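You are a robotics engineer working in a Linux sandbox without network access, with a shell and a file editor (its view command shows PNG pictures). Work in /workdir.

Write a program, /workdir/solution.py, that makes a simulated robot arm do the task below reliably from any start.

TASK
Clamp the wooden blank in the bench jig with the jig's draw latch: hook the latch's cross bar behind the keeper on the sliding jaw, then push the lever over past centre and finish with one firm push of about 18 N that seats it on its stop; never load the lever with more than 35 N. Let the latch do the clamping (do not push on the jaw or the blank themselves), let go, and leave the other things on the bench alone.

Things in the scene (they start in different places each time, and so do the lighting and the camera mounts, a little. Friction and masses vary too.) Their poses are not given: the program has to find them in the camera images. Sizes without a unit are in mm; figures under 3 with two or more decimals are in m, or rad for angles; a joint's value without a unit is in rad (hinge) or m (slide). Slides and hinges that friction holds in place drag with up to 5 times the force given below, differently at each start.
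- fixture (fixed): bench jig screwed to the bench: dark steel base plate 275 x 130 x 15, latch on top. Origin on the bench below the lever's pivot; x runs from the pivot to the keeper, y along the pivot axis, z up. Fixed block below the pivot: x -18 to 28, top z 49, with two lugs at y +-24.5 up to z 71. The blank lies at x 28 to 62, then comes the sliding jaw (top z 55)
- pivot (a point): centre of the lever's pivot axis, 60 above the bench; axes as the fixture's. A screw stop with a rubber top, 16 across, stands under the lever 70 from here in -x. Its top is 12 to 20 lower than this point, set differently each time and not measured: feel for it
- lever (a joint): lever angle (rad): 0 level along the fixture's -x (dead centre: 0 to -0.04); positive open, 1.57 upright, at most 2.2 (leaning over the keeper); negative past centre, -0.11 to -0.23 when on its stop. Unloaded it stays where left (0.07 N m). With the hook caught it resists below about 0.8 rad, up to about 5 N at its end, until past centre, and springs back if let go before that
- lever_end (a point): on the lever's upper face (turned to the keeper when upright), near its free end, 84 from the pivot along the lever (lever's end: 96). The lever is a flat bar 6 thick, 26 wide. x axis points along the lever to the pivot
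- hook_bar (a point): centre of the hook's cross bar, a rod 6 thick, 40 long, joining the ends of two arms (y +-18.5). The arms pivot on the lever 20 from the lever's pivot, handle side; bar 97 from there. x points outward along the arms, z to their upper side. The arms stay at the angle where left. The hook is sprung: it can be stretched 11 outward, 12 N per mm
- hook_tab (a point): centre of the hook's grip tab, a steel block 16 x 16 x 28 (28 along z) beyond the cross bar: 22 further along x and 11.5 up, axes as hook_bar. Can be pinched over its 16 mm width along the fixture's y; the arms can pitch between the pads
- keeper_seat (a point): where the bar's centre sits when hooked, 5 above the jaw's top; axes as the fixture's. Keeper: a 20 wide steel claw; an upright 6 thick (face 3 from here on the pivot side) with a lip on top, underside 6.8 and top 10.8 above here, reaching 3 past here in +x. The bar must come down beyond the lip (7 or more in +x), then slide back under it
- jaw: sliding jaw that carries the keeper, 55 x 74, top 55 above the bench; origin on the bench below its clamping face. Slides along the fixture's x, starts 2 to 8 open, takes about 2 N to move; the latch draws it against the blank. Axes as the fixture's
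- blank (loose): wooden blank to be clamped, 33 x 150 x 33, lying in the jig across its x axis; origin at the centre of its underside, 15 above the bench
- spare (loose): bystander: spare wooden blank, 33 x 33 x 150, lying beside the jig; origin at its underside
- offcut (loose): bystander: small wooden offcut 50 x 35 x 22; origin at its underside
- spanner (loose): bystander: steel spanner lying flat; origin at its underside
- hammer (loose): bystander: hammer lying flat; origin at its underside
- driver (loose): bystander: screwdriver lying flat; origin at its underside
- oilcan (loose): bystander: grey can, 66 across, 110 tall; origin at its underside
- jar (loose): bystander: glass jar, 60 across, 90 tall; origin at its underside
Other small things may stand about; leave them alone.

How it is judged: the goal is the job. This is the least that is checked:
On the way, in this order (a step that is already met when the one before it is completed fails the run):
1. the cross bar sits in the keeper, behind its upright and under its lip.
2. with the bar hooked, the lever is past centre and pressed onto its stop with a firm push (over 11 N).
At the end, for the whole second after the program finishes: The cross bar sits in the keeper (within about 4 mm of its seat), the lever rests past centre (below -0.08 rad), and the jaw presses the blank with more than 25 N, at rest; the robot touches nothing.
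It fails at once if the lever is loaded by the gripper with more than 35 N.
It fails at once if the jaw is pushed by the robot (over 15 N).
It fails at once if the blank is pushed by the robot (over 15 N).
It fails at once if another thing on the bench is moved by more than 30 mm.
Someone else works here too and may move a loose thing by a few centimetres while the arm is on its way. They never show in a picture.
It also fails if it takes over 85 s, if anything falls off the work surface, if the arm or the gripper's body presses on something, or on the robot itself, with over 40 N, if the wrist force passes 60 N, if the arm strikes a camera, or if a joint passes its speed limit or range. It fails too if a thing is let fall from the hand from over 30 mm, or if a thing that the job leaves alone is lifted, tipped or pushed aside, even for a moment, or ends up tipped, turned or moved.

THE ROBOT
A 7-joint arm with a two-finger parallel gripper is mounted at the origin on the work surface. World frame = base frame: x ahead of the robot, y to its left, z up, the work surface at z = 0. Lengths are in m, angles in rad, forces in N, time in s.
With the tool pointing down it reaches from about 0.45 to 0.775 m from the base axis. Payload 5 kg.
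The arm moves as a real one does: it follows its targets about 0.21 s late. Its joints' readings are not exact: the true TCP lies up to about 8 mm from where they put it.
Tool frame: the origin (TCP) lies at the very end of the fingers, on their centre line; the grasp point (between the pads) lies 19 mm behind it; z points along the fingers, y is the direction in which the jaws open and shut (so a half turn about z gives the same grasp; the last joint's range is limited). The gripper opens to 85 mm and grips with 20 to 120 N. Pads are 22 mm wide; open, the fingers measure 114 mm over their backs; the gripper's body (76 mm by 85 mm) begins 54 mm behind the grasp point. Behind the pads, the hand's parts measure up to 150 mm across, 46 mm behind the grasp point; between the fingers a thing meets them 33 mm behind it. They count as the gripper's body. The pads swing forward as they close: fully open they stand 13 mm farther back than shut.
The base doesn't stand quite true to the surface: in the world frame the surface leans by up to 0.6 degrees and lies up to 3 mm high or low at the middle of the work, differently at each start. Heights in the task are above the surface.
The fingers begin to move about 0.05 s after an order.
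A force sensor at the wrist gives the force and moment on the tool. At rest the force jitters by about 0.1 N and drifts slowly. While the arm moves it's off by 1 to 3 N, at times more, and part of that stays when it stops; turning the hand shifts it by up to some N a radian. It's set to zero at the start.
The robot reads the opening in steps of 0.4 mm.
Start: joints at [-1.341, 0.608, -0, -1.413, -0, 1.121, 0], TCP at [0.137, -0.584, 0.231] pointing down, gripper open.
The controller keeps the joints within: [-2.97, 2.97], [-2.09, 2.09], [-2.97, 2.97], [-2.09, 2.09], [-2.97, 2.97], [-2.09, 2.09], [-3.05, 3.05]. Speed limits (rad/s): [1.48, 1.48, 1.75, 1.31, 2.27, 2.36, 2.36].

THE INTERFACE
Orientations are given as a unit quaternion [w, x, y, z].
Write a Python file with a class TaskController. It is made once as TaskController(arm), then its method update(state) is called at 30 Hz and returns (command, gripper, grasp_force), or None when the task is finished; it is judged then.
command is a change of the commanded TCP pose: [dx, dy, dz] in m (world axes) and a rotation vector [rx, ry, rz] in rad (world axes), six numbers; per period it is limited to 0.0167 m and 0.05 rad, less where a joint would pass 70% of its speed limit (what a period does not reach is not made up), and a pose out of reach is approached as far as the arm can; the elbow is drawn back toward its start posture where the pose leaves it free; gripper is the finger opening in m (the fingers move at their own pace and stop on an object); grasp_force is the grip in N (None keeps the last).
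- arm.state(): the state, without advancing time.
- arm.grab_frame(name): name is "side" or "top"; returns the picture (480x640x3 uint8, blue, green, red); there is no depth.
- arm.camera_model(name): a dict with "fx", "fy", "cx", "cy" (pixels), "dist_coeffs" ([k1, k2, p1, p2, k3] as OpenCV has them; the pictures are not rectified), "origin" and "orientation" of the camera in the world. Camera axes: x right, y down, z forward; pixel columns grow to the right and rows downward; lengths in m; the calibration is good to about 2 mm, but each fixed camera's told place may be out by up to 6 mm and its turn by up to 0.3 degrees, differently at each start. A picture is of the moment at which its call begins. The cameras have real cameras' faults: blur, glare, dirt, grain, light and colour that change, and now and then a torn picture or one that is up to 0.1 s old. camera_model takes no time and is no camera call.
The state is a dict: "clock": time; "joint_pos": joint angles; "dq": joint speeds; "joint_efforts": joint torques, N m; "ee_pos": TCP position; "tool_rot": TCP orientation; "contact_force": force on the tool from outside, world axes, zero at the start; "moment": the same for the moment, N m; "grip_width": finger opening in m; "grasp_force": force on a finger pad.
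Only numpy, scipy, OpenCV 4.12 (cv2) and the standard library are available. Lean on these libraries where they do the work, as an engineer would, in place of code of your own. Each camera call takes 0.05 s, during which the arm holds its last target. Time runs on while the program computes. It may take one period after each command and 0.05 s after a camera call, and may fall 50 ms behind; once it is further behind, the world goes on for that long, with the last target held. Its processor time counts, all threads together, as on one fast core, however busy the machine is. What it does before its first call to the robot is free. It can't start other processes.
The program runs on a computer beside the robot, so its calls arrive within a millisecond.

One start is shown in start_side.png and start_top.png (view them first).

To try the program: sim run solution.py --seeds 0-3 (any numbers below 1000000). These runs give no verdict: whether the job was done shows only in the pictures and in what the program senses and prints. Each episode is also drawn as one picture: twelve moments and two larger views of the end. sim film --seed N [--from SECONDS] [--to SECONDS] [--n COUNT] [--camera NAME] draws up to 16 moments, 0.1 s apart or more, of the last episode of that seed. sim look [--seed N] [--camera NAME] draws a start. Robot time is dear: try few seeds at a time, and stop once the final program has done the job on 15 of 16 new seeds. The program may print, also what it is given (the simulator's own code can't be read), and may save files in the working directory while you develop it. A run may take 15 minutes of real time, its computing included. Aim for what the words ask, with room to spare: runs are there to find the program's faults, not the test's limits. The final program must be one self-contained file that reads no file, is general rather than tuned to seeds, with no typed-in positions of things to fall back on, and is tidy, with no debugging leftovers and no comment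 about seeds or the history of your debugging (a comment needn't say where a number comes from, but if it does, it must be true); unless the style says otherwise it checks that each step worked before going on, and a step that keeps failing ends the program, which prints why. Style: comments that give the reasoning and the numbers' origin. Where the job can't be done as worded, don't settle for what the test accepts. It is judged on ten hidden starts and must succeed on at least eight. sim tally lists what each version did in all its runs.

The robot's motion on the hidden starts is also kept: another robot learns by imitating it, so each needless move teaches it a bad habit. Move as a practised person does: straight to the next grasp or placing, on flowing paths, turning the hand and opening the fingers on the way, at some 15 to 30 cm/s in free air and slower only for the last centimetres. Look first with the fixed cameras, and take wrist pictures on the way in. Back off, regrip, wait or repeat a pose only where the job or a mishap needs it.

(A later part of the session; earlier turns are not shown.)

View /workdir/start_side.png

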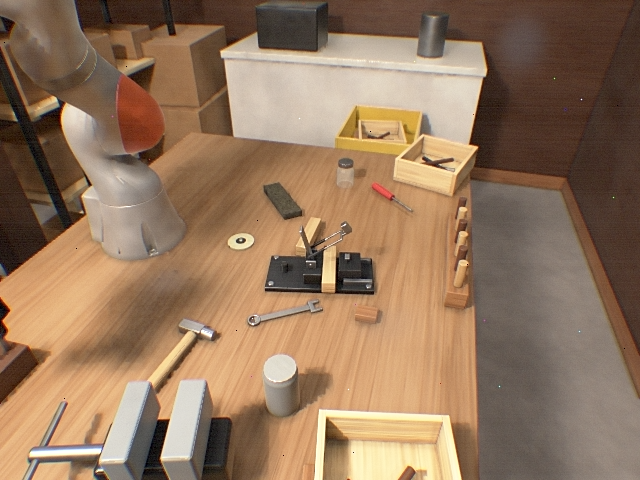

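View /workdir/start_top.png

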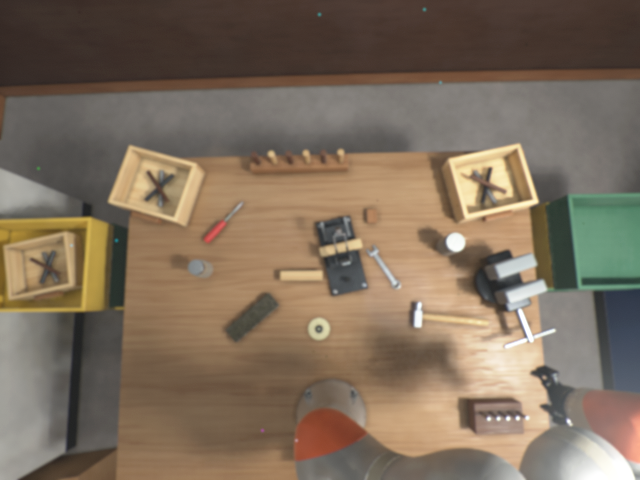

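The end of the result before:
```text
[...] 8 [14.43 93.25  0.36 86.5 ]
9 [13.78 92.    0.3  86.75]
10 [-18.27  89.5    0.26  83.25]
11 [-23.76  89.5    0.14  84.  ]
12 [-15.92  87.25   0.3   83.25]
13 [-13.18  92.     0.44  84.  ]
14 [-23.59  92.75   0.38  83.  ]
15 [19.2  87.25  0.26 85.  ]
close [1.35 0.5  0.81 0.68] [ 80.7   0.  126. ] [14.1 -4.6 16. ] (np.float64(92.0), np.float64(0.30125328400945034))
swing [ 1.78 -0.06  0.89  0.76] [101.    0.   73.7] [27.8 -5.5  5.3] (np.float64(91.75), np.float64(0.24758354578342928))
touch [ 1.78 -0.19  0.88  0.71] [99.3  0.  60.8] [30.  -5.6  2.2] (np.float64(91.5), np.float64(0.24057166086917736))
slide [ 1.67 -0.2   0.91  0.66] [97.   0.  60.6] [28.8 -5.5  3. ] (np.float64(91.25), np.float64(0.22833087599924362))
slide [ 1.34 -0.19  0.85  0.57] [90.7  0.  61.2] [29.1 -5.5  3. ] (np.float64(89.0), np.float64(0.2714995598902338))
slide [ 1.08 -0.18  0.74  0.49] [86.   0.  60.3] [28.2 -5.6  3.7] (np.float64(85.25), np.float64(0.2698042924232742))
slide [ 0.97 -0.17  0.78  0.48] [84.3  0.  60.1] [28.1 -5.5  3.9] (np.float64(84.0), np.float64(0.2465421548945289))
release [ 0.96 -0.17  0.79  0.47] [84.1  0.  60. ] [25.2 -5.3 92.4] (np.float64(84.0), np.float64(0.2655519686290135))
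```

```bash
cd /workdir; cat > solution.py <<'E'
"""Clamp the blank with the bench jig's draw latch.

1. Find the jig, its keeper and the latch's two angles with the fixed cameras.
2. Pinch the hook's tab, swing the cross bar down beyond the keeper's lip and
   slide it back under the lip.
3. Push the lever over with the shut fingertips and press it onto its stop.

Cameras and arm are each several millimetres out, more than the latch forgives.
So the hand, and later the held hook, are measured against the jig in the same
side picture, where those errors cancel, and the rest is found by touch.

Lengths are in mm in the jig's frame (x from pivot to keeper, z up from the
bench) unless they are called world points, which are in m.
"""
import itertools

import cv2
import numpy as np
from scipy.interpolate import BPoly
from scipy.ndimage import maximum_filter1d
from scipy.optimize import least_squares, minimize
from scipy.spatial.transform import Rotation

MM = 1e-3
DT = 1 / 30
UP = np.array([0.0, 0.0, 1.0])


def grid(*axes):
    """All combinations of the given coordinates; three ranges give a box's corners."""
    return np.array(list(itertools.product(*axes)), float)


# ---- The jig's shape: from the task's description, unless marked as measured. ----

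PIVOT = np.array([0.0, 0.0, 60.0])
CRANK, ARM = 20.0, 97.0                # pivot to hook hinge; hook hinge to cross bar
PLATE_X = (-115.0, 160.0)              # 275 long; the pivot's place on it measured in pictures
PLATE = grid(PLATE_X, (-65, 65), (0, 15))
SCREWS = grid([-103], (-53, 53), [18])  # the two heads at the lever's end, measured in pictures
SHUT_SEAT = 84.0                       # keeper seat's x with the jaw on the blank, measured in pictures
LIP = grid((-9, 3), (-10, 10), (66.8, 70.8))  # x counted from the seat
# Room taken by the block, the blank and the jaw, which hide parts of the plate's outline.
ON_PLATE = [grid((-18, 28), (-37, 37), (15, 49)), grid((28, 62), (-85, 85), (15, 48)),
            grid((64, 125), (-37, 37), (15, 55))]
LEVER_BAR = grid((30, 96), (-13, 13), (-3, 3))  # the part that stands clear of the lugs
BAR = np.array([ARM, 0.0, 0.0])
TAB = BAR + [22.0, 0.0, 11.5]
TAB_BLOCK = TAB + grid((-8, 8), (-8, 8), (-14, 14))
HOOK_RODS = np.array([[(25, -18.5, 0), (ARM, -18.5, 0)], [(25, 18.5, 0), (ARM, 18.5, 0)],
                      [(ARM, -18.5, 0), (ARM, 18.5, 0)]])

# ---- How the job is done. ----

PAD_HALF = 11.0      # half a pad's width
OPENING = 45.0       # 14 clear on each side of the tab
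GRIP = 30.0          # N: holds the lever's drag (up to 0.35 N m on a 20 crank) yet lets the tab pitch
TIP_DEPTH = 5.0      # fingertips below the tab's centre: 19 of its 28 held, 9 clear of the jaw
PINCH_HEIGHT = 9.5   # the tab pitches about the middle of the held part, this far above the tips
LANDING = 11.5       # bar beyond the seat as it comes down: 7 needed, the rest is margin
SEAT_FORCE = 18.0    # N
# The arm's measured lag is 0.025 s of delay and two smoothings of 0.125 s and 0.07 s.
# Commanding ahead by the larger one halves the overshoot against steel (about 20 N/mm).
LEAD = 0.13
ATTEMPTS = 3


class Mishap(Exception):
    """A step did not work."""


# ---- Geometry ----

def pitch(angle):
    """Rotation that raises the jig's x axis toward its z axis."""
    c, s = np.cos(angle), np.sin(angle)
    return np.array([[c, 0, -s], [0, 1, 0], [s, 0, c]])


def on_lever(points, lever):
    """Jig coordinates of points given along the lever (x); its upper face is toward -z."""
    return PIVOT + np.asarray(points, float) @ pitch(np.pi - lever).T


def on_hook(points, lever, hook):
    """Jig coordinates of points given in the hook's frame, origin at its hinge."""
    return on_lever([CRANK, 0, 0], lever) + np.asarray(points, float) @ pitch(hook).T


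def latch_angles(point, place):
    """Lever angle and hook pitch that bring a point of the hook to a place (a two-link arm)."""
    link, (x, _, z) = np.hypot(point[0], point[2]), place - PIVOT
    elbow = np.arccos(np.clip((CRANK**2 + link**2 - x**2 - z**2) / (2 * CRANK * link), -1, 1))
    slope = np.arctan2(z, x) - np.arctan2(CRANK * np.sin(elbow), link - CRANK * np.cos(elbow))
    return np.array([elbow - slope, slope - np.arctan2(point[2], point[0])])


def rotation(quaternion):
    return Rotation.from_quat(quaternion, scalar_first=True)


def bezier(*controls):
    return BPoly(np.array(controls)[:, None], [0, 1])(np.linspace(0, 1, 300))


def distances(path):
    """Distance along a path to each of its points."""
    return np.r_[0, np.cumsum(np.linalg.norm(np.diff(path, axis=0), axis=1))]


def pace(path, limit, accel=600.0):
    """One (point, share of the way) per period along a path, within a speed limit per point."""
    along = distances(path)
    limit = np.broadcast_to(limit, along.shape).astype(float)
    for i in range(len(along) - 2, -1, -1):
        limit[i] = min(limit[i], np.sqrt(limit[i + 1]**2 + 2 * accel * (along[i + 1] - along[i])))
    done = speed = 0.0
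    while done < along[-1]:
        speed = min(speed + accel * DT, np.interp(done + speed * DT / 2, along, limit))
        done = min(done + speed * DT, along[-1])
        yield np.array([np.interp(done, along, axis) for axis in path.T]), done / along[-1]


def easing(path, top, last, rate):
    """Speed limits that fall from `top` to `last` in step with the distance left."""
    along = distances(path)
    return np.minimum(top, last + rate * (along[-1] - along))


class Jig:
    """The jig's pose on the bench."""

    def __init__(self, x, y, yaw):
        self.origin, self.yaw = np.array([x, y, 0.0]), yaw
        self.axes = Rotation.from_euler("z", yaw).as_matrix()

    def world(self, points):
        return self.origin + np.asarray(points, float) * MM @ self.axes.T

    def local(self, points):
        return (points - self.origin) @ self.axes / MM


# ---- Vision ----

class Camera:
    def __init__(self, arm, name):
        model = arm.camera_model(name)
        self.arm, self.name = arm, name
        self.origin = np.asarray(model["origin"], float)
        self.axes = rotation(model["orientation"]).as_matrix()
        self.matrix = np.array([[model["fx"], 0, model["cx"]], [0, model["fy"], model["cy"]], [0, 0, 1]])
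        self.distortion = np.asarray(model["dist_coeffs"], float)

    def picture(self, frames=1):
        """A picture; the median of three frames sheds grain and a torn frame."""
        stack = np.array([self.arm.grab_frame(self.name) for _ in range(frames)])
        return np.sort(stack, axis=0)[frames // 2].astype(np.float32) if frames > 1 else stack[0].astype(np.float32)

    def project(self, points):
        local = ((points - self.origin) @ self.axes).reshape(-1, 3)
        pixels = cv2.projectPoints(local, np.zeros(3), np.zeros(3), self.matrix, self.distortion)[0]
        return pixels.reshape(points.shape[:-1] + (2,))


def sample(image, pixels):
    """Bilinear samples of a picture at an array of (column, row) positions."""
    rows = pixels.reshape(len(pixels), -1, 2).astype(np.float32)
    values = cv2.remap(image, rows, None, cv2.INTER_LINEAR, borderMode=cv2.BORDER_REPLICATE)
    return values.reshape(pixels.shape[:-1] + image.shape[2:])


def outline(corners, step):
    """Points every `step` px round a projected convex body: weights on its corners, outward normals."""
    hull = cv2.convexHull(corners.astype(np.float32), returnPoints=False).ravel()
    weights, normals = [], []
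    for a, b in zip(hull, np.roll(hull, -1)):
        edge = corners[b] - corners[a]
        length = np.hypot(*edge)
        count = int(round(length / step))
        if count:
            share = (np.arange(count) + 0.5) / count
            weights.append(np.zeros((count, len(corners))))
            weights[-1][:, a], weights[-1][:, b] = 1 - share, share
            normals.append(np.tile([edge[1] / length, -edge[0] / length], (count, 1)))
    return np.vstack(weights), np.vstack(normals)


def clear_of(pixels, bodies, margin):
    """Which pixels lie more than `margin` px outside all the projected bodies."""
    hulls = [cv2.convexHull(body.astype(np.float32)) for body in bodies]
    return np.array([all(cv2.pointPolygonTest(hull, (float(u), float(v)), True) < -margin for hull in hulls)
                     for u, v in pixels])


def spot_jig(camera, image):
    """Rough pose from above, anywhere ahead of the arm: a dark plate crossed by the pale blank."""
    cell, half = 0.006, 30
    xs, ys = np.arange(0.2, 1.0, cell), np.arange(-0.55, 0.55, cell)
    bench = grid(xs, ys, [0.025]).reshape(len(xs), len(ys), 3)
    plan = np.log(sample(image[..., 2], camera.project(bench)) + 10)
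    u, v = np.mgrid[-half:half + 1, -half:half + 1] * cell / MM
    middle = np.mean(PLATE_X)
    matches = []
    for yaw in np.radians(np.arange(-180, 180, 6)):
        along, across = u * np.cos(yaw) + v * np.sin(yaw), np.abs(v * np.cos(yaw) - u * np.sin(yaw))
        dark = (np.abs(along) < 137.5) & (across < 65) & (np.abs(along + middle - 45) > 17)
        pale = (np.abs(along) < 160) & (across < 88) & ~dark
        template = (pale / pale.sum() - dark / dark.sum()).astype(np.float32)
        _, score, _, (j, i) = cv2.minMaxLoc(cv2.matchTemplate(plan, template, cv2.TM_CCOEFF_NORMED))
        matches.append((score, xs[i + half] - middle * MM * np.cos(yaw), ys[j + half] - middle * MM * np.sin(yaw), yaw))
    return Jig(*max(matches)[1:])


def fit_plate(camera, image, jig):
    """Fit the plate's outline to the dark-to-wood edges; gives the pose and the share of it that fits."""
    red = cv2.GaussianBlur(image[..., 2], (0, 0), 0.7)
    for reach in (9.0, 5.0, 2.5, 2.5):
        corners = camera.project(jig.world(PLATE))
        weights, normals = outline(corners, 1.5)
        seen = clear_of(weights @ corners, [camera.project(jig.world(body)) for body in ON_PLATE], 1.5)
        model, normals = weights[seen] @ PLATE, normals[seen]
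        out = normals[:, None]
        rays = camera.project(jig.world(model))[:, None] + np.arange(-reach, reach, 0.125)[:, None] * out
        rise = sample(red, rays + 0.5 * out) - sample(red, rays - 0.5 * out)
        edges = rays[np.arange(len(rays)), rise.argmax(1)]

        def misses(p):
            # p[3] lets blur and glare shrink the dark outline evenly.
            return ((camera.project(Jig(*p[:3]).world(model)) - edges) * normals).sum(1) + p[3]

        fit = least_squares(misses, [*jig.origin[:2], jig.yaw, 0], loss="soft_l1", f_scale=0.3,
                            x_scale=[MM, MM, 0.01, 0.3])
        jig = Jig(*fit.x[:3])
    return jig, np.mean(np.abs(fit.fun) < 0.7)


def screw_offset(camera, image, jig):
    """How far from `jig` this camera sees the screw heads, which shadows do not shift as they do edges."""
    steel = image[..., 0] - 0.5 * image[..., 2]  # wood and the dark plate come out alike
    blobs = cv2.GaussianBlur(steel, (0, 0), 1.0) - cv2.GaussianBlur(steel, (0, 0), 2.5)
    offsets = grid(np.arange(-22, 22, 0.5), np.arange(-22, 22, 0.5), [0])
    return offsets[sample(blobs, camera.project(jig.world(SCREWS + offsets[:, None]))).min(1).argmax()]


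class SideView:
    """Measurements of the latch and the fingers in one side picture."""

    def __init__(self, camera, jig, image):
        self.camera, self.jig = camera, jig
        # In logarithms a contrast is the same in any light.
        self.image = np.log(cv2.GaussianBlur(image, (0, 0), 0.5) + 15)

    def pixels(self, points):
        return self.camera.project(self.jig.world(points))

    def rise(self, corners):
        """The change in each colour outward across a body's outline, and the outline's normals."""
        corners = self.pixels(corners)
        weights, normals = outline(corners, 1.0)
        at = weights @ corners
        return sample(self.image, at + 0.8 * normals) - sample(self.image, at - 0.8 * normals), normals

    def steel_score(self, corners):
        """Wood is redder than steel, and brighter unless the steel glints."""
        blue, _, red = self.rise(corners)[0].T
        return np.mean(np.tanh(np.maximum(red, -0.5 * red) / 0.3) + np.tanh((red - blue) / 0.15))

    def rod_score(self, lever, hook):
        """A thin rod, glinting or dull, differs the same way from what lies on both its sides."""
        ridges = []
        for (a, b), count in zip(self.pixels(on_hook(HOOK_RODS, lever, hook)), (24, 24, 10)):
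            at = np.linspace(a, b, count)
            aside = 2 * np.array([b[1] - a[1], a[0] - b[0]]) / np.hypot(*(b - a))
            left, middle, right = sample(self.image, np.stack([at - aside, at, at + aside]))
            ridges.append(np.sqrt(np.maximum((middle - left) * (middle - right), 0).mean(1)))
        return np.mean(np.tanh(np.concatenate(ridges) / 0.3))

    def lever_score(self, lever):
        return self.steel_score(on_lever(LEVER_BAR, lever))

    def hook_score(self, lever, hook):
        return self.steel_score(on_hook(TAB_BLOCK, lever, hook)) + 2 * self.rod_score(lever, hook)

    def free_latch(self):
        """Lever angle and hook pitch over their whole range, and the score of the fit."""
        levers, hooks = np.arange(-0.22, 2.21, 0.02), np.arange(-0.25, 1.3, 0.015)
        scores = np.array([self.lever_score(lever) for lever in levers])
        peaks = np.flatnonzero(scores == maximum_filter1d(scores, 7))
        trials = [(scores[i] + self.hook_score(levers[i], hook), levers[i], hook)
                  for i in peaks[np.argsort(-scores[peaks])[:4]] for hook in hooks]
        start = np.array(max(trials)[1:])
        fit = minimize(lambda p: -self.lever_score(p[0]) - self.hook_score(*p), start, method="Nelder-Mead",
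                       options={"initial_simplex": start + [[0, 0], [0.02, 0], [0, 0.01]],
                                "xatol": 2e-3, "fatol": 0.02})
        return fit.x, -fit.fun

    def held_latch(self, expected, lever_range, hook_range):
        """The two angles near those expected, with the tab hidden by the fingers; None if unclear."""
        lever = max(expected[0] + np.arange(-lever_range, lever_range, 0.0125), key=self.lever_score)
        hook = max(expected[1] + np.arange(-hook_range, hook_range, 0.005), key=lambda h: self.rod_score(lever, h))
        clear = self.lever_score(lever) > 0.3 and self.rod_score(lever, hook) > 0.2
        return np.array([lever, hook]) if clear else None

    def seat(self):
        """The keeper seat's x, from the lip, which is bright on the dark jaw."""
        def score(x):
            rise, normals = self.rise(LIP + [x, 0, 0])
            return -np.mean(rise[:, 0] * np.abs(normals[:, 0]))

        return max(SHUT_SEAT + np.arange(0, 10, 0.25), key=score)

    def finger_offset(self, empty, tcp):
        """How far the open fingertips appear from `tcp`, across the line of sight; None if unclear.

        `empty` is the same view without the hand: dividing by it leaves just the black fingers."""
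        # Measured tip thickness 7.5; at this opening the linkage holds the tips about 2 back.
        near, far = (self.pixels(tcp + grid((-PAD_HALF, PAD_HALF), side * (OPENING / 2 + np.array([0, 7.5])), (2, 40)))
                     for side in np.array([1, -1]) * np.sign(self.jig.local(self.camera.origin)[1]))
        points, normals = [], []
        for finger, other in ((near, far), (far, near)):
            weights, out = outline(finger, 1.0)
            at = weights @ finger
            # Only the lower half of a tip stands free of the linkage.
            free = (weights[:, 1::2].sum(1) < 0.55) & clear_of(at, [other], 1.5)
            points.append(at[free])
            normals.append(out[free])
        points, normals = np.vstack(points), np.vstack(normals)
        shade = np.exp(np.minimum(self.image[..., 2] - empty.image[..., 2], 0))
        slips = grid(np.arange(-8, 8.1, 0.25), np.arange(-8, 8.1, 0.25))
        at = points + slips[:, None]
        scores = (sample(shade, at + 0.7 * normals) - sample(shade, at - 0.7 * normals)).mean(1)
        if scores.max() < 0.15:
            return None
        px_per_mm = (self.pixels(tcp + np.eye(3)) - self.pixels(tcp[None])).T
        return np.linalg.pinv(px_per_mm) @ slips[scores.argmax()]


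# ---- The job ----

class TaskController:
    """Each step is a generator that yields one command per period."""

    def __init__(self, arm):
        self.arm, self.state = arm, arm.state()
        self.side, self.top = Camera(arm, "side"), Camera(arm, "top")
        self.sent_place = np.array(self.state["ee_pos"], float)
        self.sent_turn = self.turn = rotation(self.state["tool_rot"])
        self.opening = self.state["grip_width"] / MM
        self.zero_force = np.zeros(3)
        self.jig = None        # as the side camera sees it
        self.empty = None      # side view from before the hand came
        self.shift = None      # the arm's reading minus the side camera's, for the same point
        self.place = None      # where the TCP is meant to be
        self.seat = None       # keeper seat's x
        self.angles = None     # lever angle and hook pitch, as last seen
        self.pinch = None      # the point of the hook about which it pitches in the pads
        self.steps = self.job()

    def update(self, state):
        self.state = state
        return next(self.steps, None)

    def job(self):
        try:
            self.find_jig()
        except Mishap as mishap:
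            print("Gave up:", mishap)
            return
        for attempt in range(ATTEMPTS):
            try:
                self.find_latch(self.view(3) if attempt else self.empty)
                yield from self.reach_tab(watch_fingers=attempt == 0)
                yield from self.pinch_tab()
                yield from self.swing_hook()
                yield from self.land_hook()
                yield from self.slide_under_lip()
                yield from self.throw_lever()
                yield from self.press_lever()
                yield from self.lift_clear()
                self.check_clamped()
                print("Clamped.")
                return
            except Mishap as mishap:
                print(f"Attempt {attempt + 1} failed:", mishap)
                yield from self.let_go()
                yield from self.lift_clear()
        print(f"Gave up after {ATTEMPTS} attempts.")

    # -- Sensing and commanding --

    def tcp(self, state=None):
        return self.jig.local(np.asarray((state or self.state)["ee_pos"])) - self.shift

    def force(self):
        return (self.state["contact_force"] - self.zero_force) @ self.jig.axes

    def view(self, frames=1):
        return SideView(self.side, self.jig, self.side.picture(frames))

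    def order(self, place, most_force=np.inf):
        """The command that takes the TCP on to `place` in this period."""
        if np.linalg.norm(self.force()) > most_force:
            raise Mishap(f"the hand met more than {most_force:.0f} N")
        target = self.jig.world(place + self.shift + LEAD * (place - self.place) / DT)
        step = target - self.sent_place
        step *= min(1.0, 0.016 / (np.linalg.norm(step) + 1e-12))  # the interface's limit per period
        twist = (self.turn * self.sent_turn.inv()).as_rotvec()
        self.place, self.sent_place, self.sent_turn = place, self.sent_place + step, self.turn
        return np.r_[step, twist], self.opening * MM, GRIP

    def carry(self, x, z):
        """Move the held tab. The hook cannot move sideways, so the hand yields to any side force."""
        self.shift[1] += np.clip(0.6 * self.force()[1], -5, 5) * DT
        return self.order(np.array([x, 0.0, z]), most_force=45)

    def held_angles(self, tcp):
        return latch_angles(self.pinch, tcp + PINCH_HEIGHT * UP)

    def bar(self, tcp):
        """Where the cross bar is when the hand that holds the tab is at `tcp`."""
        return on_hook(BAR, *self.held_angles(tcp))

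    def hold_at(self, tcp, angles):
        """Note where the pads hold the hook, given the hand's place and the latch's angles."""
        self.pinch = (tcp + PINCH_HEIGHT * UP - on_hook([0, 0, 0], *angles)) @ pitch(angles[1]) * [1, 0, 1]

    def watch_hook(self, lever_range=0.2, hook_range=0.04):
        """The tab creeps in the pads as it pitches: measure the hold anew. Lever angle shows 0.05 rad per mm."""
        for _ in range(3):
            tcp = self.tcp(self.arm.state())
            angles = self.view().held_latch(self.held_angles(tcp), lever_range, hook_range)
            if angles is not None:
                self.angles = angles
                self.hold_at(tcp, angles)
                return
        raise Mishap("the hook is not where the hand should have brought it")

    # -- Steps --

    def find_jig(self):
        for _ in range(ATTEMPTS):
            above, beside = self.top.picture(3), self.side.picture(3)
            rough, _ = fit_plate(self.top, above, spot_jig(self.top, above))
            self.jig, fitting = fit_plate(self.side, beside, rough)
            if fitting > 0.55:
                break
        else:
            raise Mishap("the jig cannot be made out")
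        self.empty = SideView(self.side, self.jig, beside)
        # The top camera counts for more across the bench, where the side one looks at a slant.
        self.shift = screw_offset(self.top, above, self.jig) * [0.5, 0.65, 0]
        self.place = self.tcp()

    def find_latch(self, view):
        self.angles, score = view.free_latch()
        self.seat = view.seat()
        if score < 1.2:
            raise Mishap("the lever and hook cannot be made out")

    def reach_tab(self, watch_fingers):
        """One curve to the tab, ending straight down; on the way in the fingers are measured against the jig."""
        start, goal = self.place, on_hook(TAB, *self.angles) - TIP_DEPTH * UP
        over = goal + min(150, 0.6 * np.linalg.norm(goal - start)) * UP
        # Bowed away from the base and kept high, for the arm's inner reach and the things on the bench.
        outward = (self.jig.world((start + goal) / 2) * [1, 1, 0]) @ self.jig.axes
        bow = 0.2 * np.linalg.norm((goal - start)[:2]) * outward / np.linalg.norm(outward)
        lead_in = (2 * start + over) / 3 + bow
        lead_in[2] = max(start[2], over[2])
        path = bezier(start, lead_in, over, over, goal + 0.7 * (over - goal), goal)
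        first_turn, first_opening = self.turn, self.opening
        twist = (Rotation.from_matrix(self.jig.axes * [1, -1, -1]) * first_turn.inv()).as_rotvec()
        # Below about 50 the near finger would begin to cover the tab in the picture.
        heights = [90, 75, 60] if watch_fingers else []
        offsets, pending = [], np.zeros(3)
        for place, share in pace(path, easing(path, 280, 15, 2.0), accel=450):
            blend = 0.5 - 0.5 * np.cos(np.pi * min(1.0, share / 0.8))
            self.turn = Rotation.from_rotvec(blend * twist) * first_turn
            self.opening = first_opening + blend * (OPENING - first_opening)
            if heights and np.linalg.norm(self.tcp() - goal) < heights[0]:
                heights.pop(0)
                tcp = self.tcp(self.arm.state())
                offsets.append(self.view().finger_offset(self.empty, tcp))
                if not heights and all(offset is not None for offset in offsets):
                    pending = np.median(offsets, axis=0)  # one of the three pictures may be stale
            self.shift -= 0.2 * pending
            pending = 0.8 * pending
            yield self.order(place, most_force=20)

    def pinch_tab(self):
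        """Close gently and give way to the finger that touches first, until the tab is centred.

        The picture left only the error along its line of sight, so that is the way to give."""
        sight = self.place - self.jig.local(self.side.origin)
        resting = []
        for _ in range(6):
            self.opening -= 1.0
            resting.append(self.state["contact_force"])
            yield self.order(self.place)
        self.zero_force = np.mean(resting[-3:], axis=0)
        for _ in range(75):
            self.opening = max(0.0, self.opening - 1.2)
            side_force = self.force()[1]
            self.shift += np.clip(2.0 * side_force, -15, 15) * DT * sight / sight[1]
            yield self.order(self.place, most_force=35)
            if self.state["grasp_force"] > 0.7 * GRIP and abs(side_force) < 3:
                break
        self.opening = 0.0
        if not 13 < self.state["grip_width"] / MM < 19:
            raise Mishap("the fingers did not close on the 16 mm tab")
        self.hold_at(self.place, self.angles)

    def swing_hook(self):
        """Swing lever and hook forward together until the bar is beyond the lip and 6 above its top."""
        goal = latch_angles(BAR, np.array([self.seat + LANDING, 0, 80]))
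        path = np.array([on_hook(self.pinch, *angles) for angles in np.linspace(self.angles, goal, 60)])
        path -= PINCH_HEIGHT * UP
        for (x, _, z), _ in pace(path, easing(path, 120, 18, 5.0), accel=400):
            yield self.carry(x, z)
        self.watch_hook(lever_range=0.35, hook_range=0.07)

    def lift_force(self):
        """Force across the hook, upward: the lever's drag acts along the hook and drops out."""
        return self.force() @ pitch(self.held_angles(self.tcp())[1])[:, 2]

    def land_hook(self):
        """Lower the hook beyond the lip until it touches the jaw, with the bar near the seat's height."""
        lifts, watched = [], False
        for _ in range(180):
            x, _, z = self.bar(self.place)
            if z < 69 and not watched:
                self.watch_hook()
                watched = True
            short = self.seat + LANDING - x
            # 3.5 mm/s for the last millimetres keeps the touch under 10 N.
            sink = 0.0 if short > 2.5 and z < 77 else np.clip(5 * (z - 64), 3.5, 25)
            yield self.carry(self.place[0] + np.clip(5 * short, -20, 20) * DT, self.place[2] - sink * DT)
            lifts.append(self.lift_force())
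            if len(lifts) > 8 and lifts[-1] - np.median(lifts[-9:-2]) > (2.5 if z < 67 else 7):
                break
            if z < 54:
                raise Mishap("the hook never touched the jaw")
        self.place[2] = self.tcp()[2]
        if self.bar(self.tcp())[2] > 67:
            raise Mishap("the hook came down on the keeper, not beyond it")

    def slide_under_lip(self):
        """Slide the bar back to the keeper's upright, riding lightly on the jaw.

        It stops 1.5 past the seat to be sure of the upright; closing the jaw is left to the latch."""
        goal = max(self.seat - 1.5, SHUT_SEAT + 1)
        checks, drag = [self.seat + 4, goal + 0.5], None
        for _ in range(180):
            x = self.bar(self.tcp())[0]
            if drag is None and x < self.seat + 7:
                drag = self.force()[0]
            if drag is not None and self.force()[0] > drag + 14:  # more than the jaw's 10 N of drag
                self.place[0] = self.tcp()[0]
                yield self.carry(*self.place[::2])
                self.watch_hook()
                break
            if x < checks[0]:
                self.watch_hook()
                if len(checks) > 1:
                    checks.pop(0)
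                elif on_hook(BAR, *self.angles)[0] < goal + 1:
                    break
            back = np.clip(4 * (x - goal), 4, 12)
            # The tab's sloping underside rides up the jaw's edge for the first part of the way.
            ride = 0.1 * back if x > self.seat + 4 else 0.0
            rise = ride + np.clip(0.2 * (self.lift_force() - 1.5), -2, 3)
            yield self.carry(self.place[0] - back * DT, self.place[2] + rise * DT)
        x, _, z = on_hook(BAR, *self.angles)
        if x > self.seat + 1.5 or z > 67:
            raise Mishap("the bar did not slide under the lip")

    def let_go(self):
        """Take the load off the hand and open the fingers just clear of the tab."""
        self.place = self.tcp()
        if self.state["grasp_force"] > 5 and self.state["grip_width"] > 5 * MM:
            self.opening = 34.0
        for _ in range(5):
            yield self.order(self.place)

    def throw_lever(self):
        """Leave the tab, meet the lever square on and follow its arc to just short of the highest stop."""
        yield from self.let_go()
        lever = self.angles[0]
        # The shut tips push with their leading edge, 86 to 93 out along the lever's upper face.
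        arc = np.array([on_lever([radius, 0, -3], angle) + [PAD_HALF, 0, 0]
                        for radius, angle in np.linspace([86, lever + 0.08], [93, -0.04], 80)])
        face = np.array([np.sin(lever), 0, np.cos(lever)])
        hop = bezier(self.place, self.place + 75 * UP, arc[0] + 55 * face, arc[0])[:-1]
        limits = np.r_[np.full(len(hop), 220), easing(arc, 70, 6, 4.0)]
        for place, _ in pace(np.vstack([hop, arc]), limits):
            if self.tcp()[2] > 95:  # above the tab
                self.opening = 0.0
            yield self.order(place, most_force=25)

    def press_lever(self):
        """Feel down for the stop and build up one push on it."""
        firm = 0
        for _ in range(240):
            push = self.force()[2]
            sink = np.clip(0.25 * (SEAT_FORCE - push), -4, 4.5)
            yield self.order(self.place - sink * DT * UP, most_force=30)
            firm += push > SEAT_FORCE - 1.5
            if firm >= 8 or self.place[2] < 35:
                break
        # On the stop the lever's face under the tips is 46 to 55 high; at dead centre it is 63.
        if firm < 8 or self.tcp()[2] > 59:
            raise Mishap("the lever did not seat on its stop")

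    def lift_clear(self):
        """Straight up, far enough for the side camera to see the latch."""
        if self.place[2] < 200:
            path = np.linspace(self.place, self.place + 75 * UP, 60)
            for place, _ in pace(path, easing(path, 180, 10, 8.0)):
                yield self.order(place)
        for _ in range(3):
            yield self.order(self.place)

    def check_clamped(self):
        """A caught hook lies level. One that slipped out has risen with the lever, by over 0.5 rad."""
        view = self.view(3)
        hook = max(np.arange(-0.1, 1.3, 0.015), key=lambda h: view.hook_score(-0.17, h))
        if hook > 0.25:
            raise Mishap("the hook slipped out of the keeper")
E
cat > dev/wrap.py <<'E'

import pickle as _pk
_TC=TaskController
class TaskController(_TC):
    def __init__(s,arm):
        s.log=[];s.pics=[];s.ev=[]
        _TC.__init__(s,arm)
        fo=SideView.finger_offset; hl=SideView.held_latch
        if not hasattr(SideView,'_o'): SideView._o=(fo,hl)
        fo,hl=SideView._o
        def f(v,e,t):
            r=fo(v,e,t); s.ev.append(('finger',s.state['clock'],t.round(1),None if r is None else r.round(1))); return r
        def h(v,e,*a):
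            r=hl(v,e,*a); s.ev.append(('held',round(s.state['clock'],2),e.round(2),None if r is None else (r.round(2),on_hook(BAR,*e).round(1),on_hook(BAR,*r).round(1),round(float(v.lever_score(r[0])),2),round(float(v.rod_score(*r)),2)))); return r
        SideView.finger_offset=f;SideView.held_latch=h
    def phase(s):
        g=s.steps.gi_yieldfrom
        return g.__name__ if g else 'end'
    def view(s,frames=1):
        st=s.arm.state();im=s.side.picture(frames);s.pics.append((s.phase(),s.tcp(st),im.astype(np.uint8)))
        return SideView(s.side,s.jig,im)
    def update(s,st):
        r=_TC.update(s,st)
        s.log.append((s.phase(),dict(st),s.place.copy(),s.tcp(),s.force(),s.shift.copy(),s.opening,None if s.pinch is None else s.bar(s.tcp())))
        if r is None:
            _pk.dump(dict(log=s.log,pics=s.pics,ev=s.ev,cam=s.arm.camera_model('side'),jig=(*s.jig.origin[:2],s.jig.yaw),seat=s.seat,empty=s.empty.image.astype(np.float16)),open('/workdir/data/r_%d.pkl'%int(s.side.origin[0]*1e6),'wb'))
            print('file r_%d'%int(s.side.origin[0]*1e6),'seat',s.seat,'yaw %.0f'%np.degrees(s.jig.yaw))
            for e in s.ev: print(*e)
            for ph,G in itertools.groupby(s.log,key=lambda l:l[0]):
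                G=list(G);F=np.array([g[4] for g in G])
                print('%-16s %5.1f Fmin'%(ph,G[0][1]['clock']),F.min(0).round(1),'max',F.max(0).round(1),'end',G[-1][3].round(1),'shift',G[-1][5].round(1),'bar',None if G[-1][7] is None else G[-1][7].round(1))
        return r
E
cat > dev/go.sh <<'E'
cd /workdir; cat solution.py dev/wrap.py > dev/logged.py; sim run dev/logged.py --seeds $1
E
cat > dev/show.py <<'E'
import sys,pickle,numpy as np
np.set_printoptions(suppress=True)
d=pickle.load(open('/workdir/data/%s.pkl'%sys.argv[1],'rb'))
for k,(ph,st,p,t,F,sh,o,b) in enumerate(d['log']):
    if ph in sys.argv[3:] and k%int(sys.argv[2])==0: print(ph[:6],'%.2f'%st['clock'],p.round(1),t.round(1),'F',F.round(1),'%.0f %.1f %.0f'%(o,st['grip_width']*1e3,st['grasp_force']),None if b is None else b[::2].round(1))
E
bash dev/go.sh 9
```

```text
seed 9: ran (19.52 s, 0.25 s of it while the program computed)
  peaks (forces smoothed over 0.04 s; joint_speed as a share of its limit): {'wrist_N': 17.84, 'joint_speed': 0.6}
  printed:
    Clamped.
    file r_772290 seat 91.75 yaw 14
    finger 3.85 [ 92.5  -3.3 226.7] [ 0.6 -0.7 -0.9]
    finger 3.9333 [ 94.3  -1.  213.2] [0.5 3.7 5.8]
    finger 4.05 [9.5e+01 1.0e-01 2.0e+02] [ 0.6 -0.4 -0.5]
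    held 7.27 [1.85 0.02] (array([1.7 , 0.04]), array([102.5,   0. ,  80.9]), array([99.5,  0. , 83.4]), 0.85, 0.67)
    held 8.02 [ 1.86 -0.09] (array([ 1.82, -0.09]), array([102.3,   0. ,  70.2]), array([101.5,   0. ,  70.4]), 0.9, 0.78)
    held 10.57 [ 1.57 -0.17] (array([ 1.59, -0.18]), array([95.6,  0. , 63.3]), array([95.7,  0. , 62.3]), 0.75, 0.59)
    held 11.15 [ 1.33 -0.18] (array([ 1.32, -0.18]), array([90.7,  0. , 62.4]), array([90.5,  0. , 62.3]), 0.81, 0.61)
    reach_tab          0.0 Fmin [-2.4 -2.  -1.2] max [1.8 3.  3.3] end [ 94.6   0.  143.1] shift [5.7 0.  0.5] bar None
    pinch_tab          5.2 Fmin [-1.3 -9.  -5.1] max [1.8 1.1 1.1] end [ 94.7   2.  139.8] shift [ 5.  -5.   4.1] bar None
    swing_hook         6.4 Fmin [-8.2 -1.5 -6. ] max [-1.3  2.5  1.7] end [ 1.261e+02 -1.000e-01  8.810e+01] shift [ 5.  -4.6  4.1] bar [102.3   0.   81.6]
    land_hook          7.3 Fmin [-9.  -0.3  1.5] max [-5.4  0.5  4.3] end [132.4  -0.   59.1] shift [ 5.  -4.5  4.1] bar [102.6   0.   61.6]
    slide_under_lip    9.8 Fmin [-7.8 -0.6  0.5] max [13.6  0.3  8.8] end [120.5   0.   61.2] shift [ 5.  -4.6  4.1] bar [90.8  0.  62.4]
    throw_lever       11.2 Fmin [-2.7 -1.3 -3. ] max [13.   1.6  4.2] end [-81.7  -0.1  59.9] shift [ 5.  -4.6  4.1] bar [-74.7   0.   79.1]
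    press_lever       14.7 Fmin [-2.4 -0.6  1.3] max [ 2.6  1.3 17.9] end [-81.8  -0.1  51.7] shift [ 5.  -4.6  4.1] bar [-76.3   0.   71.5]
    lift_clear        17.1 Fmin [-2.3 -1.1 -2. ] max [ 0.4  1.2 17.9] end [-82.   -0.  126.4] shift [ 5.  -4.6  4.1] bar [-55.1   0.  120.3]
    end               18.1 Fmin [ 0.1 -0.3  0.2] max [ 0.1 -0.3  0.2] end [-82.   -0.  126.5] shift [ 5.  -4.6  4.1] bar [-55.1   0.  120.4]
seed 9 drawn, picture: /workdir/pics/film_18_9.png
1 run
```

View /workdir/pics/film_18_9.png

```bash
cd /workdir; python3 dev/show.py r_772290 3 pinch_tab land_hook slide_under_lip throw_lever press_lever; python3 dev/show.py r_772290 10 reach_tab
```

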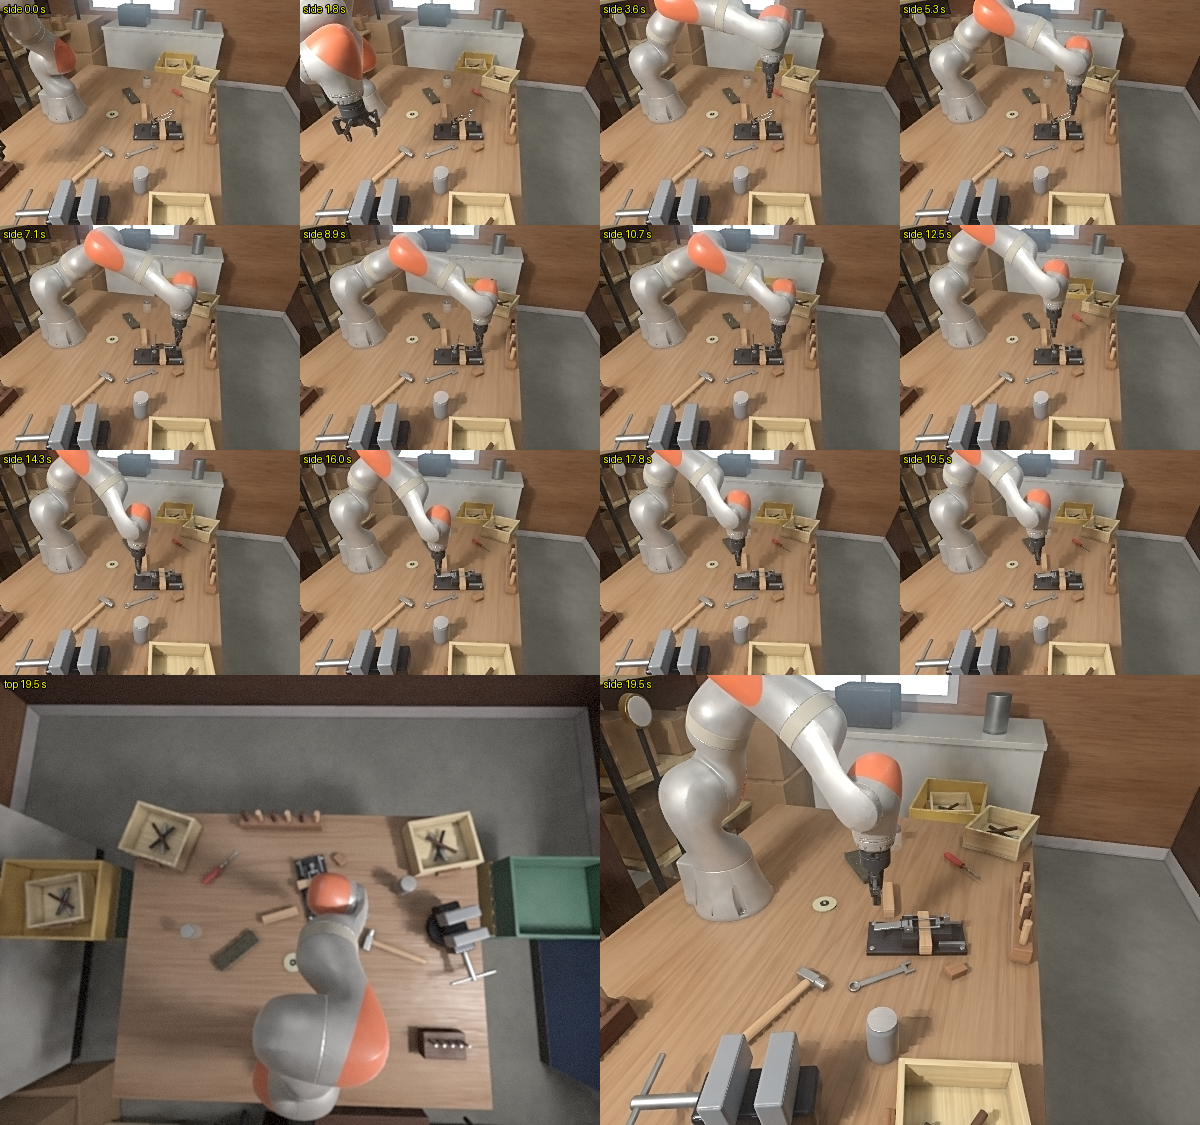

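```text
pinch_ 5.20 [ 94.6   0.  141.7] [ 94.6   0.  142.6] F [-0.7  1.1 -0. ] 44 45.0 0 None
pinch_ 5.30 [ 94.6   0.  141.7] [ 94.5   0.  141.7] F [-0.4  1.  -0.4] 41 43.5 0 None
pinch_ 5.40 [ 94.6   0.  141.7] [ 94.5   0.  141.6] F [ 0. -0. -0.] 38 40.5 0 None
pinch_ 5.50 [ 94.6   0.  141.7] [ 94.6  -0.  141.7] F [-0.1  0.   0. ] 34 37.1 0 None
pinch_ 5.60 [ 94.6   0.  141.7] [ 94.5  -0.  141.7] F [-0.   0.1  0.1] 31 33.4 0 None
pinch_ 5.70 [ 94.6   0.  141.7] [ 94.5  -0.  141.7] F [0.1 0.2 0.1] 27 30.0 0 None
pinch_ 5.80 [ 94.6   0.  141.7] [ 94.6  -0.  141.7] F [0.  0.1 0.1] 23 26.2 0 None
pinch_ 5.90 [ 94.6   0.  141.7] [ 94.6   0.1 141.6] F [ 1.  -2.1  0.5] 20 22.5 1 None
pinch_ 6.00 [ 94.6   0.  141.7] [ 94.8   0.7 141.1] F [ 1.3 -5.8  1.1] 16 19.1 3 None
pinch_ 6.10 [ 94.6   0.  141.7] [ 94.9   1.5 140.3] F [ 1.8 -9.   0.3] 13 15.8 23 None
pinch_ 6.20 [ 94.6   0.  141.7] [ 94.9   2.1 139.8] F [ 0.1 -6.3 -2.2] 9 15.4 29 None
pinch_ 6.30 [ 94.6   0.  141.7] [ 94.8   2.2 139.7] F [-0.8 -3.6 -4.1] 5 15.4 29 None
land_h 7.35 [128.2   0.   84.5] [126.8  -0.   85.8] F [-6.8  0.4  2.7] 0 15.4 31 [99.8 82.3]
land_h 7.45 [129.1   0.   82. ] [127.6  -0.   84. ] F [-8.3  0.4  2.5] 0 15.4 30 [100.4  80.9]
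land_h 7.55 [129.8   0.   79.5] [128.4  -0.   81.7] F [-8.8  0.5  2. ] 0 15.4 30 [100.9  79.1]
land_h 7.65 [130.3   0.   77. ] [129.   -0.   79.4] F [-8.3  0.   2.4] 0 15.4 30 [101.4  77.2]
land_h 7.75 [130.7   0.   74.5] [129.6  -0.1  77. ] F [-7.3  0.4  2.9] 0 15.4 31 [101.8  75.3]
land_h 7.85 [131.   0.  72.] [130.1  -0.1  74.5] F [-5.5  0.3  2.5] 0 15.4 31 [102.   73.4]
land_h 7.95 [131.2   0.   69.5] [130.5  -0.1  72.1] F [-5.4  0.1  3.1] 0 15.4 31 [102.2  71.5]
land_h 8.10 [131.6   0.   67.2] [130.8  -0.   68.5] F [-5.8 -0.2  3.2] 0 15.4 31 [101.6  68.9]
land_h 8.20 [132.    0.   65.5] [131.1  -0.   66.6] F [-6.  -0.1  3.1] 0 15.4 31 [101.7  67.4]
land_h 8.30 [132.3   0.   64.4] [131.4  -0.   65.2] F [-6.6  0.   3.2] 0 15.4 31 [102.   66.3]
land_h 8.40 [132.5   0.   63.7] [131.7  -0.   64.1] F [-7.4  0.3  2.8] 0 15.4 31 [102.1  65.5]
land_h 8.50 [132.6   0.   63.2] [131.8  -0.   63.5] F [-8.   0.3  3.3] 0 15.4 31 [102.3  65. ]
land_h 8.60 [132.7   0.   62.8] [131.9  -0.   63. ] F [-8.1  0.3  3.2] 0 15.4 31 [102.3  64.6]
land_h 8.70 [132.8   0.   62.5] [132.   -0.1  62.7] F [-8.4  0.4  3.1] 0 15.4 31 [102.4  64.3]
land_h 8.80 [132.8   0.   62.1] [132.   -0.1  62.3] F [-8.3  0.1  3.3] 0 15.4 31 [102.4  64.1]
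land_h 8.90 [132.8   0.   61.8] [132.1  -0.1  62. ] F [-7.8 -0.   3.3] 0 15.4 31 [102.4  63.8]
land_h 9.00 [132.9   0.   61.4] [132.1  -0.1  61.7] F [-7.9  0.1  3.4] 0 15.4 31 [102.5  63.6]
land_h 9.10 [132.9   0.   61.1] [132.2  -0.1  61.3] F [-7.9  0.1  3.2] 0 15.4 31 [102.5  63.3]
land_h 9.20 [132.9   0.   60.7] [132.2  -0.1  61. ] F [-7.6 -0.   3.4] 0 15.4 31 [102.5  63. ]
land_h 9.30 [132.9   0.   60.4] [132.2  -0.   60.6] F [-7.7 -0.2  3.5] 0 15.4 31 [102.5  62.8]
land_h 9.40 [132.9   0.   60. ] [132.3  -0.1  60.3] F [-7.4 -0.   3.5] 0 15.4 31 [102.5  62.5]
land_h 9.50 [133.    0.   59.7] [132.3  -0.   59.9] F [-7.5 -0.2  3.4] 0 15.4 31 [102.6  62.2]
land_h 9.60 [133.    0.   59.3] [132.3  -0.   59.6] F [-7.3  0.   3.6] 0 15.4 31 [102.6  62. ]
land_h 9.70 [133.   0.  59.] [132.4  -0.   59.3] F [-6.9  0.1  3.7] 0 15.4 31 [102.6  61.7]
slide_ 9.80 [132.2   0.   59.2] [132.4  -0.1  59. ] F [-7.6  0.3  8.8] 0 15.4 31 [102.6  61.5]
slide_ 9.90 [131.    0.   59.4] [132.   -0.   59.2] F [-2.3 -0.1  4.9] 0 15.4 31 [102.2  61.7]
slide_ 10.00 [129.8   0.   59.6] [131.4  -0.1  59.5] F [6.9 0.1 2.4] 0 15.4 31 [101.6  62. ]
slide_ 10.10 [128.6   0.   59.7] [131.  -0.  60.] F [13.5 -0.4  2.6] 0 15.4 31 [101.2  62.4]
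slide_ 10.20 [127.4   0.   59.9] [129.9   0.   60.3] F [13.3 -0.4  2.8] 0 15.4 31 [100.1  62.7]
slide_ 10.30 [126.2   0.   60.1] [128.7   0.   60.5] F [13.1 -0.6  2.6] 0 15.4 31 [98.9 62.9]
slide_ 10.40 [125.    0.   60.3] [127.4   0.   60.7] F [12.8 -0.4  2.2] 0 15.4 31 [97.6 63. ]
slide_ 10.50 [123.8   0.   60.5] [126.2   0.   60.8] F [11.9 -0.1  2.2] 0 15.4 31 [96.4 63.2]
slide_ 10.65 [122.6   0.   60.6] [124.4   0.   61. ] F [11.7 -0.3  1.3] 0 15.4 31 [94.7 62.4]
slide_ 10.75 [121.4   0.   60.6] [123.4   0.   61.1] F [11.5 -0.2  1.6] 0 15.4 31 [93.7 62.4]
slide_ 10.85 [120.3   0.   60.7] [122.3   0.   61.1] F [11.5 -0.4  1.7] 0 15.4 30 [92.7 62.4]
slide_ 10.95 [119.6   0.   60.7] [121.5   0.   61.1] F [13.3 -0.4  1. ] 0 15.4 30 [91.8 62.4]
slide_ 11.05 [119.1   0.   60.7] [120.8   0.   61.2] F [13.1  0.2  0.6] 0 15.4 30 [91.2 62.4]
throw_ 11.15 [120.3   0.   61.2] [120.3   0.   61.2] F [13.   0.   0.5] 34 15.4 30 [90.5 62.3]
throw_ 11.30 [120.3   0.   61.2] [119.4   0.1  61.1] F [-0.  -0.3  0.1] 34 21.4 0 [89.6 62.2]
throw_ 11.40 [120.3   0.   63.2] [119.6   0.   61. ] F [ 0.  -0.2 -0.3] 34 33.8 0 [89.7 62.1]
throw_ 11.50 [119.9   0.   71.2] [119.8   0.1  63.2] F [-0.2 -0.7 -0.8] 34 34.1 0 [90.1 63.8]
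throw_ 11.60 [117.8   0.   85. ] [119.5   0.1  70.7] F [-1.1 -0.9 -1. ] 34 34.1 0 [90.4 69.5]
throw_ 11.70 [111.1   0.  103.8] [117.6   0.1  84. ] F [ 0.2 -0.3 -2. ] 34 34.1 0 [89.8 79.7]
throw_ 11.80 [ 98.5   0.  121.8] [111.5  -0.  102.3] F [1.3 1.6 0.1] 0 34.1 0 [86.2 93.8]
throw_ 11.90 [ 81.4   0.  135.5] [100.   -0.2 120.5] F [ 0.9 -0.3  1.1] 0 23.2 0 [ 78.3 107.9]
throw_ 12.00 [ 61.3   0.  144.3] [ 83.6  -0.4 135. ] F [ 1.2 -0.4  3.1] 0 8.2 0 [ 66.3 118.7]
throw_ 12.10 [ 39.8   0.  148.5] [ 63.9  -0.6 144.4] F [-0.   1.5  0. ] 0 0.0 0 [ 52.1 125.2]
throw_ 12.20 [ 19.6   0.  148.7] [ 42.4  -0.7 149. ] F [-0.7 -0.8  0.4] 0 0.0 0 [ 38.4 127.7]
throw_ 12.30 [  5.5   0.  146.7] [ 22.3  -0.8 149.4] F [-1.  -0.3  1.3] 0 0.0 0 [ 27.  132.3]
throw_ 12.40 [ -2.8   0.  145. ] [  7.3  -0.6 147.5] F [-1.2  0.6 -0. ] 0 0.0 0 [ 16.1 135.4]
throw_ 12.50 [ -9.7   0.  144. ] [ -2.2  -0.3 145.6] F [-0.3  0.2 -0.4] 0 0.0 0 [  8.6 136.7]
throw_ 12.60 [-16.5   0.  142.5] [ -9.4  -0.2 144.2] F [ 3.4  0.1 -1.3] 0 0.0 1 [  2.8 137.1]
throw_ 12.70 [-23.2   0.  140.3] [-15.9  -0.2 142.6] F [ 3.9 -0.6 -1.6] 0 0.0 1 [ -2.8 137.1]
throw_ 12.80 [-29.7   0.  137.7] [-22.5  -0.1 140.5] F [ 3.  -0.2 -1.5] 0 0.0 1 [ -8.4 136.7]
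throw_ 12.90 [-35.9   0.  134.6] [-28.9  -0.1 137.9] F [ 3.3 -0.6 -0.5] 0 0.0 1 [-14.1 135.8]
throw_ 13.00 [-41.9   0.  130.9] [-35.2  -0.1 134.8] F [ 3.9 -0.2 -0.4] 0 0.0 1 [-19.8 134.6]
throw_ 13.10 [-47.6   0.  126.8] [-41.2  -0.1 131.2] F [ 3.2  0.3 -0.2] 0 0.0 1 [-25.5 132.8]
throw_ 13.20 [-52.9   0.  122.3] [-46.7  -0.1 127.2] F [ 4.5 -0.9  0.3] 0 0.0 2 [-30.9 130.7]
throw_ 13.30 [-57.9   0.  117.4] [-51.9  -0.2 122.7] F [ 7.2 -0.8  0.7] 0 0.0 3 [-36.1 128.2]
throw_ 13.40 [-62.4   0.  112. ] [-56.7  -0.2 117.8] F [ 8.2 -0.5  0.6] 0 0.0 3 [-41.3 125.2]
throw_ 13.50 [-66.6   0.  106.4] [-61.2  -0.2 112.6] F [ 9.2 -0.4  0.9] 0 0.0 3 [-46.2 121.8]
throw_ 13.60 [-70.2   0.  100.4] [-65.2  -0.2 107. ] F [ 9.9 -0.1  2.2] 0 0.0 3 [-51.  117.9]
throw_ 13.70 [-73.5   0.   94.2] [-68.9  -0.2 101.1] F [ 9.6 -0.2  2.8] 0 0.0 3 [-55.5 113.6]
throw_ 13.80 [-76.2   0.   87.8] [-72.2  -0.2  94.9] F [ 8.9 -0.4  3.5] 0 0.0 3 [-59.7 108.9]
throw_ 13.90 [-78.4   0.   81.2] [-75.   -0.2  88.5] F [ 7.6 -1.2  3.9] 0 0.0 3 [-63.5 103.8]
throw_ 14.00 [-80.1   0.   74.4] [-77.4  -0.2  81.8] F [ 6.2 -0.4  4.2] 0 -0.0 3 [-67.   98.3]
throw_ 14.10 [-81.1   0.   69. ] [-79.2  -0.2  75.1] F [4.8 0.3 3.9] 0 0.0 2 [-69.9  92.6]
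throw_ 14.20 [-81.6   0.   65.3] [-80.5  -0.2  69.6] F [ 3.7 -0.7  3.2] 0 0.0 2 [-72.   87.8]
throw_ 14.30 [-81.8   0.   62.9] [-81.1  -0.1  65.7] F [ 3.  -0.3  2.4] 0 0.0 2 [-73.2  84.3]
throw_ 14.40 [-81.9   0.   61.2] [-81.5  -0.1  63.1] F [ 3.1 -0.9  2.3] 0 0.0 1 [-74.  82.]
throw_ 14.50 [-82.    0.   60.1] [-81.6  -0.1  61.4] F [ 3.  -0.9  2.3] 0 0.0 1 [-74.4  80.4]
throw_ 14.60 [-82.    0.   59.3] [-81.7  -0.1  60.2] F [ 2.6 -0.5  2.7] 0 0.0 1 [-74.7  79.4]
press_ 14.70 [-82.   0.  59.] [-81.7  -0.1  59.5] F [ 2.5 -0.4  2.5] 0 0.0 1 [-74.8  78.7]
press_ 14.80 [-82.    0.   58.6] [-81.7  -0.1  59.1] F [ 2.3 -0.2  2.5] 0 0.0 1 [-74.9  78.4]
press_ 14.90 [-82.    0.   58.3] [-81.7  -0.   58.8] F [ 2.5 -0.   2.8] 0 -0.0 1 [-75.  78.]
press_ 15.00 [-82.    0.   57.9] [-81.8  -0.   58.4] F [2.3 0.2 2.8] 0 -0.0 1 [-75.1  77.7]
press_ 15.10 [-82.    0.   57.5] [-81.8  -0.   58. ] F [2.1 0.5 2.2] 0 -0.0 1 [-75.2  77.3]
press_ 15.20 [-82.    0.   57.1] [-81.8  -0.   57.6] F [1.9 0.1 2.2] 0 -0.0 1 [-75.3  77. ]
press_ 15.30 [-82.    0.   56.7] [-81.8  -0.   57.2] F [ 2.  -0.1  2.2] 0 -0.0 1 [-75.3  76.6]
press_ 15.40 [-82.    0.   56.3] [-81.8  -0.   56.8] F [1.9 0.1 2.1] 0 -0.0 1 [-75.4  76.3]
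press_ 15.50 [-82.    0.   55.9] [-81.8  -0.   56.4] F [1.6 0.  1.9] 0 -0.0 1 [-75.5  75.9]
press_ 15.60 [-82.    0.   55.5] [-81.8  -0.   56. ] F [1.8 0.1 2.1] 0 -0.0 1 [-75.6  75.5]
press_ 15.70 [-82.    0.   55.1] [-81.8  -0.   55.6] F [ 1.5 -0.1  1.8] 0 -0.0 1 [-75.6  75.2]
press_ 15.80 [-82.    0.   54.7] [-81.8  -0.   55.2] F [ 1.4 -0.1  2.1] 0 -0.0 1 [-75.7  74.8]
press_ 15.90 [-82.    0.   54.3] [-81.8  -0.   54.8] F [ 1.6 -0.2  1.7] 0 -0.0 1 [-75.8  74.4]
press_ 16.00 [-82.    0.   53.9] [-81.9  -0.   54.4] F [1.4 0.  2. ] 0 -0.0 1 [-75.9  74. ]
press_ 16.10 [-82.    0.   53.5] [-81.9  -0.   54. ] F [1.4 0.3 1.5] 0 -0.0 1 [-75.9  73.7]
press_ 16.20 [-82.    0.   53.1] [-81.9  -0.   53.6] F [ 1.  -0.1  1.5] 0 -0.0 1 [-76.   73.3]
press_ 16.30 [-82.    0.   52.6] [-81.9  -0.   53.2] F [1.1 0.3 1.3] 0 -0.0 1 [-76.1  72.9]
press_ 16.40 [-82.    0.   52.2] [-81.9  -0.   52.7] F [ 1.1 -0.   1.7] 0 -0.0 1 [-76.1  72.5]
press_ 16.50 [-82.    0.   51.9] [-81.9  -0.   52.3] F [0.9 0.1 3.7] 0 -0.0 2 [-76.2  72.1]
press_ 16.60 [-82.    0.   51.6] [-81.8  -0.1  52.1] F [0.  0.4 8.6] 0 -0.0 4 [-76.2  71.9]
press_ 16.70 [-82.    0.   51.4] [-81.8  -0.1  51.9] F [-1.   0.7 12.6] 0 -0.0 6 [-76.3  71.7]
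press_ 16.80 [-82.    0.   51.3] [-81.8  -0.1  51.8] F [-1.8  0.9 15.7] 0 -0.0 8 [-76.3  71.6]
press_ 16.90 [-82.    0.   51.3] [-81.8  -0.1  51.7] F [-2.1  1.1 16.9] 0 -0.0 8 [-76.3  71.5]
press_ 17.00 [-82.    0.   51.3] [-81.8  -0.1  51.7] F [-2.3  1.  17.4] 0 -0.0 9 [-76.3  71.5]
press_ 17.10 [-82.    0.   51.3] [-81.8  -0.1  51.7] F [-2.3  1.2 17.9] 0 -0.0 9 [-76.3  71.5]
reach_ 0.00 [-566.9 -403.3  231.4] [-567.4 -403.3  231.3] F [0. 0. 0.] 85 85.5 0 None
reach_ 0.88 [-535.  -400.5  237.2] [-550.4 -402.2  234.5] F [-0.6  0.3 -0.3] 85 85.5 0 None
reach_ 1.22 [-457.5 -383.1  249.5] [-485.6 -391.8  245.2] F [-0.6 -0.8 -0.9] 83 84.0 0 None
reach_ 1.55 [-371.1 -349.7  260.7] [-397.6 -362.8  257.4] F [ 0.5 -1.8 -0.3] 78 79.1 0 None
reach_ 1.88 [-288.7 -306.9  269.3] [-313.7 -322.5  266.8] F [0.7 0.3 0.5] 70 72.0 0 None
reach_ 2.22 [-209.8 -257.5  275.8] [-233.7 -275.   273.9] F [ 0.9  1.3 -0. ] 62 64.1 0 None
reach_ 2.55 [-134.  -203.2  280.2] [-157.  -222.1  279. ] F [0.4 0.8 0.1] 54 56.2 0 None
reach_ 2.88 [ -61.1 -145.   282.1] [ -83.2 -165.1  281.9] F [1.3 2.3 1.2] 48 49.5 0 None
reach_ 3.22 [  9.1 -83.6 279.4] [ -12.  -104.8  281.2] F [-0.7  0.2  0. ] 45 45.8 0 None
reach_ 3.55 [ 74.4 -21.  259.9] [ 55.8 -41.9 270.5] F [-0.7 -0.1 -0.3] 45 45.0 0 None
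reach_ 3.93 [ 94.   -0.7 204. ] [ 94.3  -1.  213.2] F [ 0.2  1.5 -1.1] 45 45.0 0 None
reach_ 4.37 [ 94.5  -0.  170.1] [ 95.1   0.  175.8] F [-0.2  1.7 -0.3] 45 45.0 0 None
reach_ 4.70 [ 94.6  -0.  152.7] [ 94.7   0.  156.7] F [-0.3  0.4 -0.3] 45 45.0 0 None
reach_ 5.03 [ 94.6  -0.  143.7] [ 94.6   0.  145.8] F [-0.3  0.5 -0.4] 45 45.0 0 None
```

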